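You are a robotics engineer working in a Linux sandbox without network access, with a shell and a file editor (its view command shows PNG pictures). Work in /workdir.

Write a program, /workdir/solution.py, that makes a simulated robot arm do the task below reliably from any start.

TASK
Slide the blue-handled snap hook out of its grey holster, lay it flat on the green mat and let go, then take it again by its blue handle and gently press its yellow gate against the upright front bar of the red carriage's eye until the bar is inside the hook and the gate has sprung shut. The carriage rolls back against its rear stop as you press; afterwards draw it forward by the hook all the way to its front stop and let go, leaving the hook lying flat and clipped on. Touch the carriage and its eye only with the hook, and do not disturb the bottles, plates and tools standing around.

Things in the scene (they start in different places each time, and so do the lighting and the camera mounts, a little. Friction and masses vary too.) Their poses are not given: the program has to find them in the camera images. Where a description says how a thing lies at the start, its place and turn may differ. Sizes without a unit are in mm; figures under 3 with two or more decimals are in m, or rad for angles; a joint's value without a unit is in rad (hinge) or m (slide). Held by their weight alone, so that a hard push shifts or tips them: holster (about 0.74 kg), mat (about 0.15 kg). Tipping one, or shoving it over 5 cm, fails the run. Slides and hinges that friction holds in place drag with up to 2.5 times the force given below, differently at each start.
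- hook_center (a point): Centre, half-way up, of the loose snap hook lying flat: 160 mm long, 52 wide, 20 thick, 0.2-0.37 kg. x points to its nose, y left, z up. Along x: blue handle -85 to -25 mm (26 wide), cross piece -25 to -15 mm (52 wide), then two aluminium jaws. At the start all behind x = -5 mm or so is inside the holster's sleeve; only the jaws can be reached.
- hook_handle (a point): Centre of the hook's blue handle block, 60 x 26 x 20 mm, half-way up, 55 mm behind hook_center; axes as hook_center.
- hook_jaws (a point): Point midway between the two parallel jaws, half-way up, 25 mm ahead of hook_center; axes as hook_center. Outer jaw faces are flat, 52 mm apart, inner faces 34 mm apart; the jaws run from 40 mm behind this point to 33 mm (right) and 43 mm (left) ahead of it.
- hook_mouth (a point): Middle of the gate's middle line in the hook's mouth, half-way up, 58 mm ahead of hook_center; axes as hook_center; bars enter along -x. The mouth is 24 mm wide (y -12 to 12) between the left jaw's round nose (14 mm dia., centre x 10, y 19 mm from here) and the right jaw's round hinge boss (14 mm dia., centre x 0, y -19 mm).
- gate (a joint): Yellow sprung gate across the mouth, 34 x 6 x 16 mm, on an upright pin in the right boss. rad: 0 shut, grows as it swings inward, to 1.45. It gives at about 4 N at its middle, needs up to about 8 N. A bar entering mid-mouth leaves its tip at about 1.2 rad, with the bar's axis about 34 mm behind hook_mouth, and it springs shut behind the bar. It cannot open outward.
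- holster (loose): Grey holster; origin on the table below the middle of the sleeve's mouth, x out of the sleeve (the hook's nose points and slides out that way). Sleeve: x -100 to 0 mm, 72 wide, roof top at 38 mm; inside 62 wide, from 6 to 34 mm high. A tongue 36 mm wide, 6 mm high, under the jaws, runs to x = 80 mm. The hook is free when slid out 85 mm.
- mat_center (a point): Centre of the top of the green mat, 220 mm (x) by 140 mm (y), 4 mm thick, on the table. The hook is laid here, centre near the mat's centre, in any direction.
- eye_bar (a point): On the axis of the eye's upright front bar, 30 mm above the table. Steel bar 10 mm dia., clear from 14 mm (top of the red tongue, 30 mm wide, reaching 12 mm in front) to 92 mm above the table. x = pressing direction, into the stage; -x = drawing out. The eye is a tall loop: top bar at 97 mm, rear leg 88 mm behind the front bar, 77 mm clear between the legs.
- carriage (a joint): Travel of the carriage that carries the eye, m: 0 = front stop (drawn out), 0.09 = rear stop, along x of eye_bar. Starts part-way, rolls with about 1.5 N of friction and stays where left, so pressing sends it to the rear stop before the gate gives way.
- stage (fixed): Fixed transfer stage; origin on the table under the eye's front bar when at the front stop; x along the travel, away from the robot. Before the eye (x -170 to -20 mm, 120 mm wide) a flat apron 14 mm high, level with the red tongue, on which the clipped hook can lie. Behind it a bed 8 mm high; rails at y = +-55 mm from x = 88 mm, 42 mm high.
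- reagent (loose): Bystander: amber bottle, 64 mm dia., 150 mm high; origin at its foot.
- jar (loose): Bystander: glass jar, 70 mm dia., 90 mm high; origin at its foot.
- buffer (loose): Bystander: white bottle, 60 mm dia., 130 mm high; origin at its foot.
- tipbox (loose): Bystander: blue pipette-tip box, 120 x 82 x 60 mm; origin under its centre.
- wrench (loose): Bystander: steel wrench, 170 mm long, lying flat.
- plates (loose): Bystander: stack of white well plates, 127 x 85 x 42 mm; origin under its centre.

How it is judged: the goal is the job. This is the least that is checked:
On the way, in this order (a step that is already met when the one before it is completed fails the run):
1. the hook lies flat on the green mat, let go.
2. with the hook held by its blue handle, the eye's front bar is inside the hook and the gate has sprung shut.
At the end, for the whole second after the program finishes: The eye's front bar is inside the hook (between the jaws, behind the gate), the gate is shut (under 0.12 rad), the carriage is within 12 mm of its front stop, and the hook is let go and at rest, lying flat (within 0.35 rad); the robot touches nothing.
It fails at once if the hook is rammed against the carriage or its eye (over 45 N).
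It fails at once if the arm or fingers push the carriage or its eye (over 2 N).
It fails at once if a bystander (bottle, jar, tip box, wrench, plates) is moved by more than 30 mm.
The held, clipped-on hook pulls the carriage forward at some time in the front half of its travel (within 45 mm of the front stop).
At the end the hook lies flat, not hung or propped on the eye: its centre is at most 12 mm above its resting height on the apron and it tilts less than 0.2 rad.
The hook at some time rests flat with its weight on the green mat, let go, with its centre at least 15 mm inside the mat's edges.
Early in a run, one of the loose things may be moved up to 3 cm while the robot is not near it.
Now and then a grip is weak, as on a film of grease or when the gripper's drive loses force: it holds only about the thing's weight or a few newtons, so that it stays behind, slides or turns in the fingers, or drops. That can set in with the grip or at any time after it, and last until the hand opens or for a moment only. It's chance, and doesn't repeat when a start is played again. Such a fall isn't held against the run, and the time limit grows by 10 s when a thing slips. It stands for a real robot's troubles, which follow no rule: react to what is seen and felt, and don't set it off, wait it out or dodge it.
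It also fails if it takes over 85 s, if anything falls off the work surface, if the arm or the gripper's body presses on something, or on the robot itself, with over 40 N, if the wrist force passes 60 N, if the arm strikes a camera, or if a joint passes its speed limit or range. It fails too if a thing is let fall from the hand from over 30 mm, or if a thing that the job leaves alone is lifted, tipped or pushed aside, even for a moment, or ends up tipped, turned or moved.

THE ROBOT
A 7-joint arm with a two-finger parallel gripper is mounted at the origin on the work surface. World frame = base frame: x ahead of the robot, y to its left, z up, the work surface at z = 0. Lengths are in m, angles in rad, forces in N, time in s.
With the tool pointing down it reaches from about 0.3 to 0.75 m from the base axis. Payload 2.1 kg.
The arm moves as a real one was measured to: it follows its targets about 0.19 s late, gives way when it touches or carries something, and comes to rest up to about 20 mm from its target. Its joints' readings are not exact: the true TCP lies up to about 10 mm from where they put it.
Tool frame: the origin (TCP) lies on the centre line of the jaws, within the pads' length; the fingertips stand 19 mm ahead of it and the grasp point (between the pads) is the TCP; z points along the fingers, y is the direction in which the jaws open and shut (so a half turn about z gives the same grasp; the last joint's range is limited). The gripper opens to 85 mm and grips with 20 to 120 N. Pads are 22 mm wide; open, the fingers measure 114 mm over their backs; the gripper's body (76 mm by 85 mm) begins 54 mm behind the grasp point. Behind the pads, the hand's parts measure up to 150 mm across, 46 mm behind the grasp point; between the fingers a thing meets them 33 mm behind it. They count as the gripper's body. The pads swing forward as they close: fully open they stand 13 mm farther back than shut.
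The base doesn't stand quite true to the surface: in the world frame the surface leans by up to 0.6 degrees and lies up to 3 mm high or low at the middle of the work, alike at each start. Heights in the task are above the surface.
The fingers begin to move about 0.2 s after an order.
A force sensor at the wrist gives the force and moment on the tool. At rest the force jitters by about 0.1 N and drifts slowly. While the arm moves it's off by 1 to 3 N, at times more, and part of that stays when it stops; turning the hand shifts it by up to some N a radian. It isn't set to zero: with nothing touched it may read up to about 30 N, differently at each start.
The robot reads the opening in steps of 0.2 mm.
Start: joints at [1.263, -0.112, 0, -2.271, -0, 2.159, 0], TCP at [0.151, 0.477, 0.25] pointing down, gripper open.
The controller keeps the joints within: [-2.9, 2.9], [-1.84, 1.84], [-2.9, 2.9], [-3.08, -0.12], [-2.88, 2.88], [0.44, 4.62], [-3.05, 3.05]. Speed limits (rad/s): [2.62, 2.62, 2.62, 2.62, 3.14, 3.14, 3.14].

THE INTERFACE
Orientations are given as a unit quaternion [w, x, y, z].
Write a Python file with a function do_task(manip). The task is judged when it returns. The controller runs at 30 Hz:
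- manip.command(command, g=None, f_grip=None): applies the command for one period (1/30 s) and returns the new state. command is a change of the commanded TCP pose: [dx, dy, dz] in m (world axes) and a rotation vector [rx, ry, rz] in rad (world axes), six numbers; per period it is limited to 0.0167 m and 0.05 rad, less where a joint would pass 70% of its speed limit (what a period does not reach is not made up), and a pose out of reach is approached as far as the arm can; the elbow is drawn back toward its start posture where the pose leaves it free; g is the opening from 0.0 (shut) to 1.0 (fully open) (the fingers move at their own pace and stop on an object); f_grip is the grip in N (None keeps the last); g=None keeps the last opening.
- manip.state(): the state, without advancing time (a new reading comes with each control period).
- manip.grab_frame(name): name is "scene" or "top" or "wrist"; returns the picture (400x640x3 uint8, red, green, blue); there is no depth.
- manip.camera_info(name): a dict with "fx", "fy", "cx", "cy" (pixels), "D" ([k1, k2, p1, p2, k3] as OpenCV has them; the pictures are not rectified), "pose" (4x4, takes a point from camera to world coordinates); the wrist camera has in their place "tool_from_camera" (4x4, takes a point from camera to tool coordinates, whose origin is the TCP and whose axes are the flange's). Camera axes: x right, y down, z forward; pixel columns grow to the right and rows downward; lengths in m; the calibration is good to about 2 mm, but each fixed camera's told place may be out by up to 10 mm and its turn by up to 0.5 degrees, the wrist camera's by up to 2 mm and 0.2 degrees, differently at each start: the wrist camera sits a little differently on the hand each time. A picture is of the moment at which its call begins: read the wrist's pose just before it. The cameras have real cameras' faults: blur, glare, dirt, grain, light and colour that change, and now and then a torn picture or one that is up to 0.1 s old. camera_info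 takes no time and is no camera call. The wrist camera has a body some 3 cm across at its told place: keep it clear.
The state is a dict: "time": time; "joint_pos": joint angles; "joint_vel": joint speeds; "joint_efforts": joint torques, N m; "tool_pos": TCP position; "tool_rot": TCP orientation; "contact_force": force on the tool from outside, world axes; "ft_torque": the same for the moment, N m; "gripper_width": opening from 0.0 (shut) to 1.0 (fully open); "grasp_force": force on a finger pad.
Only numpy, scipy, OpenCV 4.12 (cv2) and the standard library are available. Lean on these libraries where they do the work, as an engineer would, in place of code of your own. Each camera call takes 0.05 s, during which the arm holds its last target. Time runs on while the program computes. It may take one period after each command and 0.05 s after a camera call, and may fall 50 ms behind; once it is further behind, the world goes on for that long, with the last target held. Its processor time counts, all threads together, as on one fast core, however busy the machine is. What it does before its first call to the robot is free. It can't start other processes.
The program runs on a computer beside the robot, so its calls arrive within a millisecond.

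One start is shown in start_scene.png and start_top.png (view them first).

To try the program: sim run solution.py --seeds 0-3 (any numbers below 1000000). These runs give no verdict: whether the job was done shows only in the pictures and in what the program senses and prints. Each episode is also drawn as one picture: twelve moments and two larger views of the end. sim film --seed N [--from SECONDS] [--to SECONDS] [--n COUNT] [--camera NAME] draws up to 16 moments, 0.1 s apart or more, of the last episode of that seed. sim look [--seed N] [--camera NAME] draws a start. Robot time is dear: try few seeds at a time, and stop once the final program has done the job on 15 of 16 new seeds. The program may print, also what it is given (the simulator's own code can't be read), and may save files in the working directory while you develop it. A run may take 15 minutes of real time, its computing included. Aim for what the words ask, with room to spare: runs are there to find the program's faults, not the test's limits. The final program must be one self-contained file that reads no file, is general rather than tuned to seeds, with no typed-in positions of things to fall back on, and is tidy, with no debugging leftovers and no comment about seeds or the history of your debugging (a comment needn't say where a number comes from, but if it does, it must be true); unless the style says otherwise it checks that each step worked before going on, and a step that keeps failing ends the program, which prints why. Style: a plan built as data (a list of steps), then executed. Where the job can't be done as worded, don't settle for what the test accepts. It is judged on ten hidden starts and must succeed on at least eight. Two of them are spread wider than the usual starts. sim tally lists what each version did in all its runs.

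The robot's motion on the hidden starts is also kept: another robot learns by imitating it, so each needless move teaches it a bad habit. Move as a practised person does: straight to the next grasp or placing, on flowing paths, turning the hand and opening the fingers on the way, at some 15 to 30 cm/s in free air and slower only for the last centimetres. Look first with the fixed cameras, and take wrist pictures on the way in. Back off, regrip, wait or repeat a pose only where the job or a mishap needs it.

```bash
cd /workdir; ls -la; sim --help; sim run --help; sim film --help; sim look --help; nproc
```

View /workdir/start_scene.png

View /workdir/start_top.png

```text
total 568
drwxr-xr-x  3 agent agent   4096 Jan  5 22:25 .
drwxr-xr-x 23 root  root    4096 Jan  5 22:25 ..
drwxr-xr-x  2 agent agent   4096 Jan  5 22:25 pics
-rw-r--r--  1 agent agent 279987 Jan  1  1970 start_scene.png
-rw-r--r--  1 agent agent 286516 Jan  1  1970 start_top.png
usage: sim [-h] {run,look,film,tally} ...

positional arguments:
  {run,look,film,tally}

options:
  -h, --help            show this help message and exit
usage: sim run [-h] [--seeds SEEDS] [--film] program

positional arguments:
  program

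options:
  -h, --help     show this help message and exit
  --seeds SEEDS
  --film
usage: sim film [-h] [--seed SEED] [--from START] [--to STOP] [--n N]
                [--camera CAMERA]

options:
  -h, --help       show this help message and exit
  --seed SEED
  --from START
  --to STOP
  --n N
  --camera CAMERA
usage: sim look [-h] [--seed SEED] [--camera CAMERA]

options:
  -h, --help       show this help message and exit
  --seed SEED
  --camera CAMERA
4
```

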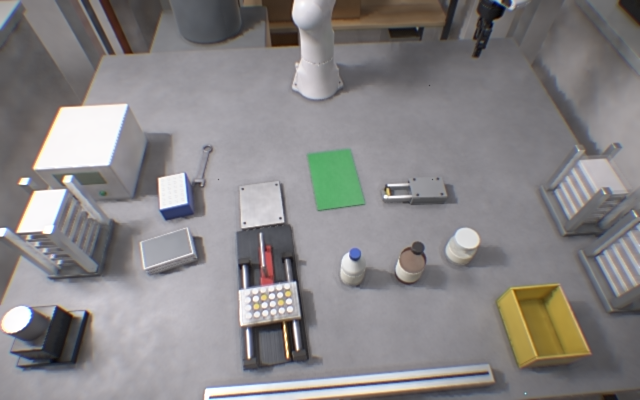

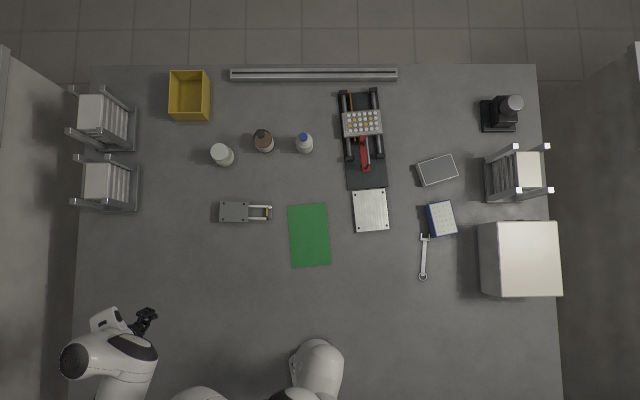

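```bash
cd /workdir; for s in 1 2 3 4 5 6; do sim look --seed $s --camera top; done; sim look --seed 1 --camera wrist; sim look --seed 1; ls pics; python3 -c "import cv2,scipy,numpy,sys;print(cv2.__version__,scipy.__version__,numpy.__version__,sys.version)"; python3 -c "import matplotlib"
```

```text
picture: /workdir/pics/look_1.png
picture: /workdir/pics/look_2.png
picture: /workdir/pics/look_3.png
picture: /workdir/pics/look_4.png
picture: /workdir/pics/look_5.png
picture: /workdir/pics/look_6.png
picture: /workdir/pics/look_7.png
picture: /workdir/pics/look_8.png
look_1.png
look_2.png
look_3.png
look_4.png
look_5.png
look_6.png
look_7.png
look_8.png
4.12.0 1.16.1 2.3.5 3.13.15 (main, Aug  5 2026, 12:25:43) [GCC 15.3.0]
Traceback (most recent call last):
  File "<string>", line 1, in <module>
    import matplotlib
ModuleNotFoundError: No module named 'matplotlib'
```

```bash
cd /workdir; python3 -c "
import cv2,numpy as np
I=[cv2.imread(f'pics/look_{i}.png') for i in range(1,9)]
print([i.shape for i in I])
cv2.imwrite('m.png',np.vstack([np.hstack(I[i:i+2]) for i in (0,2,4,6)]))"
```

View /workdir/m.png

```text
[(400, 640, 3), (400, 640, 3), (400, 640, 3), (400, 640, 3), (400, 640, 3), (400, 640, 3), (400, 640, 3), (400, 640, 3)]
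```

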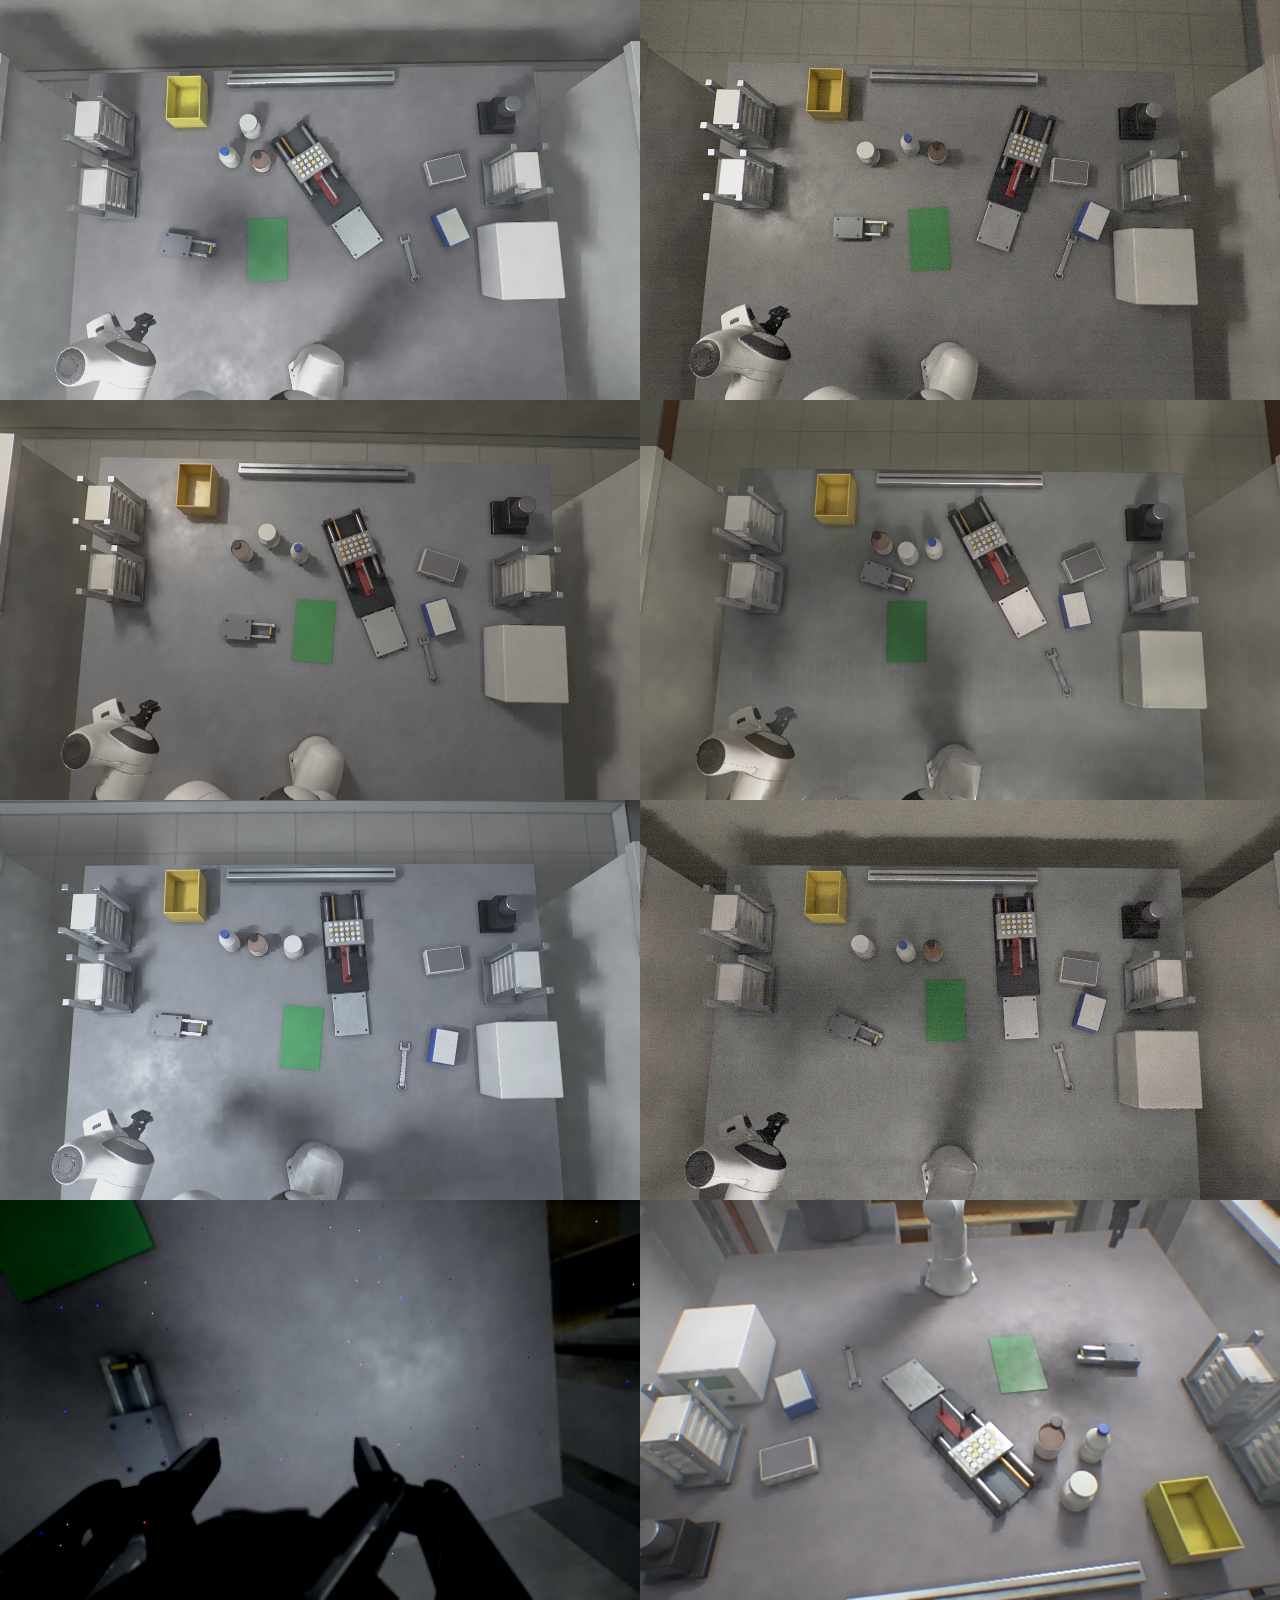

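```bash
cd /workdir; mkdir -p data; cat > probe0.py <<'E'
import numpy as np, pickle, time, os
def do_task(manip):
    d={'state':manip.state()}
    for n in ('top','scene','wrist'):
        d[n]=(manip.camera_info(n),[manip.grab_frame(n) for _ in range(2)])
    k=len([f for f in os.listdir('/workdir/data') if f.startswith('s')])
    pickle.dump(d,open(f'/workdir/data/s{time.time():.3f}.pkl','wb'))
    np.set_printoptions(precision=4,suppress=True)
    print(time.time())
    if k==0:
        print(d['state'])
        for n in ('top','scene','wrist'): print(n,d[n][0])
E
time sim run probe0.py --seeds 0-1; ls data
```

```text
seed 0: ran (1.6 s)
  peaks (forces smoothed over 0.04 s; joint_speed as a share of its limit): {'wrist_N': 0.04, 'joint_speed': 0.0}
  printed:
    1799188297.2860088
seed 1: ran (1.6 s)
  peaks (forces smoothed over 0.04 s; joint_speed as a share of its limit): {'wrist_N': 0.04, 'joint_speed': 0.0}
  printed:
    1799188296.3911586
    {'time': 0.0, 'joint_pos': array([ 1.263 , -0.1073,  0.    , -2.2705,  0.    ,  2.1592, -0.    ]), 'joint_vel': array([-0.0007, -0.0003,  0.0006,  0.0002,  0.0003,  0.0007, -0.0003]), 'joint_efforts': array([  0.1579, -27.4106,   0.0807,  23.1943,   0.6735,   2.4882,
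            -0.0049]), 'tool_pos': array([0.1514, 0.4763, 0.2483]), 'tool_rot': array([ 0.0012,  0.8071,  0.5904, -0.0016]), 'contact_force': array([ 0.8499, -5.3498, -2.4356]), 'ft_torque': array([-0.0605,  0.0134, -0.0608]), 'grasp_force': 0.0, 'gripper_width': 1.0007259953161591}
    top {'fx': 386.4222222222222, 'fy': 386.5611111111111, 'cx': 321.1, 'cy': 199.57777777777778, 'D': array([ 0.0087, -0.0566, -0.0003,  0.0001,  0.0376]), 'pose': array([[-0.0202, -0.9881,  0.1524,  0.345 ],
           [-0.9998,  0.0203, -0.0005, -0.0155],
           [-0.0026, -0.1524, -0.9883,  1.3769],
           [ 0.    ,  0.    ,  0.    ,  1.    ]])}
    scene {'fx': 390.29, 'fy': 389.74, 'cx': 325.39, 'cy': 200.27, 'D': array([-0.0514,  0.0587, -0.0005,  0.0008, -0.0193]), 'pose': array([[ 0.1154,  0.8182, -0.5632,  1.1427],
           [ 0.9933, -0.0927,  0.0689, -0.0865],
           [ 0.0041, -0.5674, -0.8234,  0.9083],
           [ 0.    ,  0.    ,  0.    ,  1.    ]])}
    wrist {'fx': 224.2, 'fy': 240.26666666666665, 'cx': 314.43333333333334, 'cy': 197.5, 'D': array([0., 0., 0., 0., 0.]), 'tool_from_camera': array([[-0.0001,  0.9631,  0.2692, -0.068 ],
           [-1.    , -0.0001, -0.0002, -0.0161],
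           [-0.0002, -0.2692,  0.9631, -0.124 ],
           [ 0.    ,  0.    ,  0.    ,  1.    ]])}
2 run
s1799188296.382.pkl
s1799188297.283.pkl

real	0m5.719s
user	0m0.036s
sys	0m0.004s
```

```bash
cd /workdir; mv data/s*6.382.pkl data/s1.pkl; mv data/s*7.283.pkl data/s0.pkl; python3 -c "
import pickle,cv2,numpy as np
np.set_printoptions(precision=4,suppress=True)
d=pickle.load(open('data/s0.pkl','rb'))
for n in ('top','scene','wrist'): print(n,d[n][0])
a=cv2.resize(d['top'][1][0][70:290,190:430],None,fx=4,fy=4,interpolation=cv2.INTER_CUBIC)
b=cv2.resize(d['scene'][1][0][150:370,220:460],None,fx=4,fy=4,interpolation=cv2.INTER_CUBIC)
cv2.imwrite('m.png',np.hstack([a,b])[...,::-1])"; ls pics
```

View /workdir/m.png

```text
top {'fx': 386.4222222222222, 'fy': 386.5611111111111, 'cx': 321.1, 'cy': 199.57777777777778, 'D': array([ 0.0087, -0.0566, -0.0003,  0.0001,  0.0376]), 'pose': array([[-0.0102, -0.9893,  0.1455,  0.3684],
       [-0.9999,  0.0095, -0.0057, -0.0273],
       [ 0.0043, -0.1455, -0.9893,  1.3585],
       [ 0.    ,  0.    ,  0.    ,  1.    ]])}
scene {'fx': 390.29, 'fy': 389.74, 'cx': 325.39, 'cy': 200.27, 'D': array([-0.0514,  0.0587, -0.0005,  0.0008, -0.0193]), 'pose': array([[ 0.0691,  0.8317, -0.5509,  1.1376],
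       [ 0.9976, -0.055 ,  0.0421, -0.0639],
       [ 0.0047, -0.5525, -0.8335,  0.9488],
       [ 0.    ,  0.    ,  0.    ,  1.    ]])}
wrist {'fx': 224.2, 'fy': 240.26666666666665, 'cx': 314.43333333333334, 'cy': 197.5, 'D': array([0., 0., 0., 0., 0.]), 'tool_from_camera': array([[-0.0001,  0.9631,  0.2692, -0.068 ],
       [-1.    , -0.0001, -0.0002, -0.0161],
       [-0.0002, -0.2692,  0.9631, -0.124 ],
       [ 0.    ,  0.    ,  0.    ,  1.    ]])}
look_1.png
look_2.png
look_3.png
look_4.png
look_5.png
look_6.png
look_7.png
look_8.png
```

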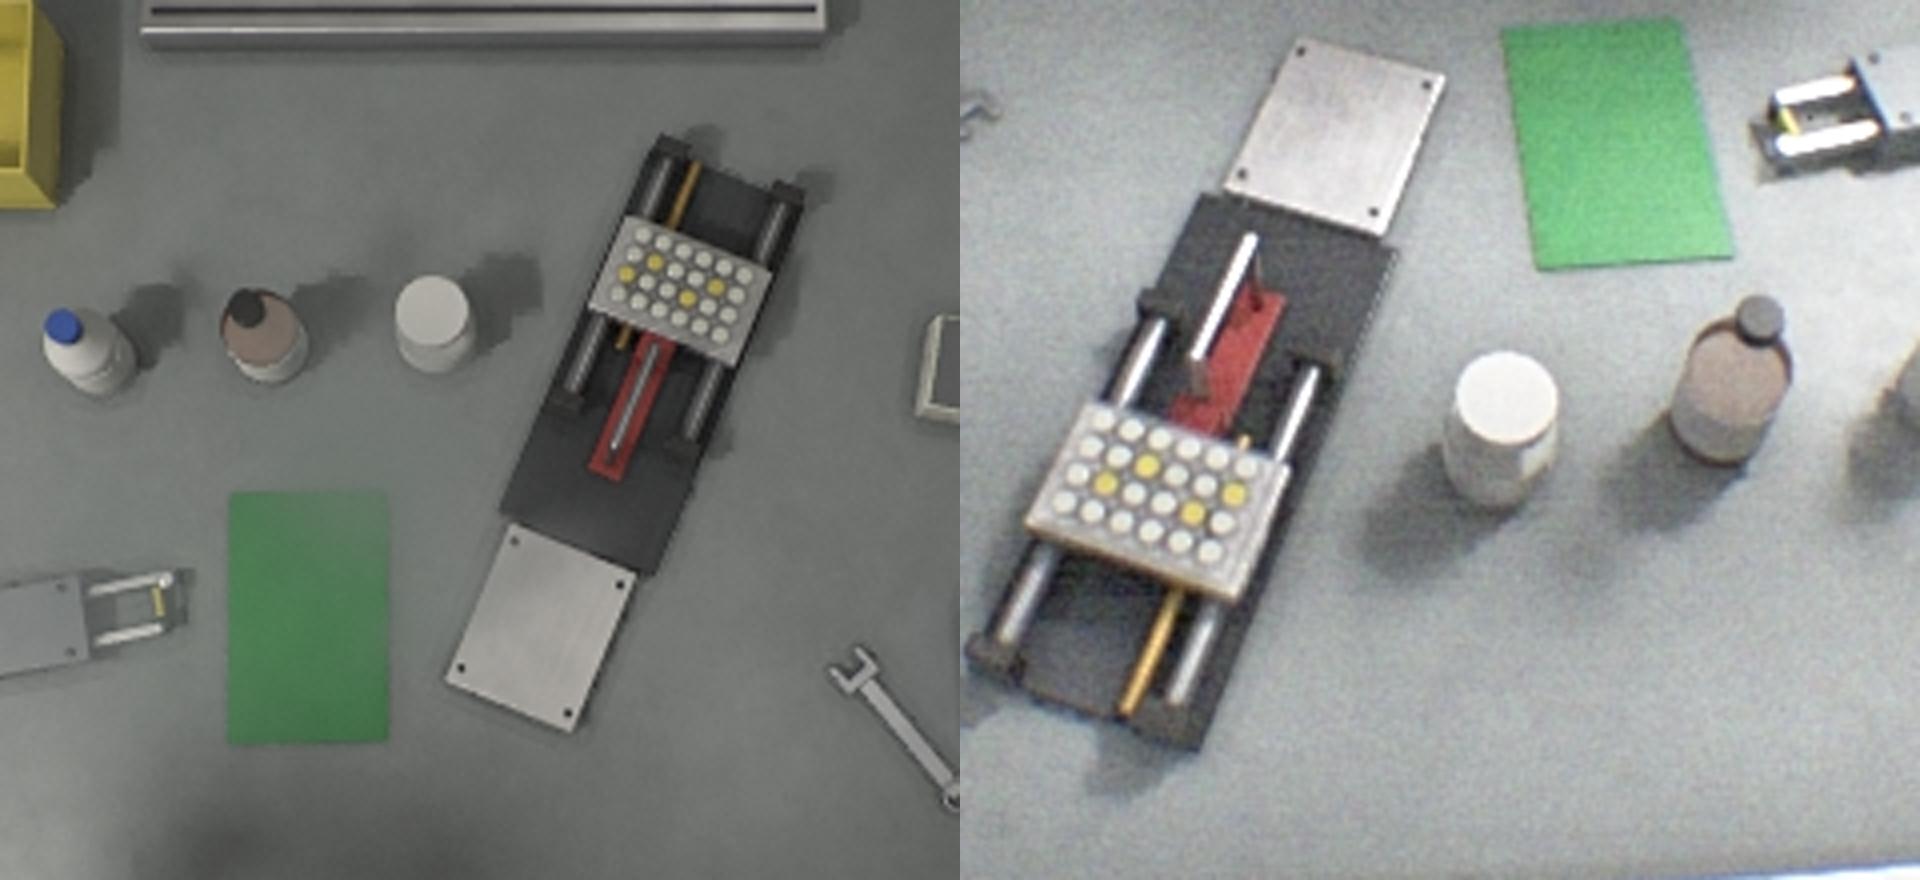

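```bash
cd /workdir; cat > probe0.py <<'E'
import numpy as np, pickle
def do_task(manip):
    d={'state':manip.state()}
    for n in ('top','scene','wrist'):
        d[n]=(manip.camera_info(n),[manip.grab_frame(n)])
    tag=f"{abs(d['top'][0]['pose'][0,3])*1e8:.0f}"
    pickle.dump(d,open(f'/workdir/data/t{tag}.pkl','wb'))
    print('TAG',tag)
E
sim run probe0.py --seeds 2-25 > o.txt; python3 - <<'E'
import re,os,pickle,cv2,numpy as np
for s,t in re.findall(r'seed (\d+):.*?TAG (\d+)',open('o.txt').read(),re.S): os.rename(f'data/t{t}.pkl',f'data/s{s}.pkl')
def ortho(info,img,z):
    X,Y=np.meshgrid(np.arange(.95,.2,-.003),np.arange(.6,-.5,-.003),indexing='ij')
    T=np.linalg.inv(info['pose']);P=np.stack([X,Y,X*0+z],-1).reshape(-1,3)@T[:3,:3].T+T[:3,3]
    K=np.array([[info['fx'],0,info['cx']],[0,info['fy'],info['cy']],[0,0,1]])
    uv=cv2.projectPoints(P,np.zeros(3),np.zeros(3),K,info['D'])[0].reshape(*X.shape,2).astype('f4')
    return cv2.remap(img,uv,None,cv2.INTER_LINEAR)
for c in ('top','scene'):
    I=[]
    for s in range(2,26):
        d=pickle.load(open(f'data/s{s}.pkl','rb'));I.append(ortho(d[c][0],d[c][1][0],.02))
    cv2.imwrite(f'm_{c}.png',np.vstack([np.hstack(I[i:i+4]) for i in range(0,24,4)])[...,::-1])
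E
```

View /workdir/m_top.png

View /workdir/m_scene.png

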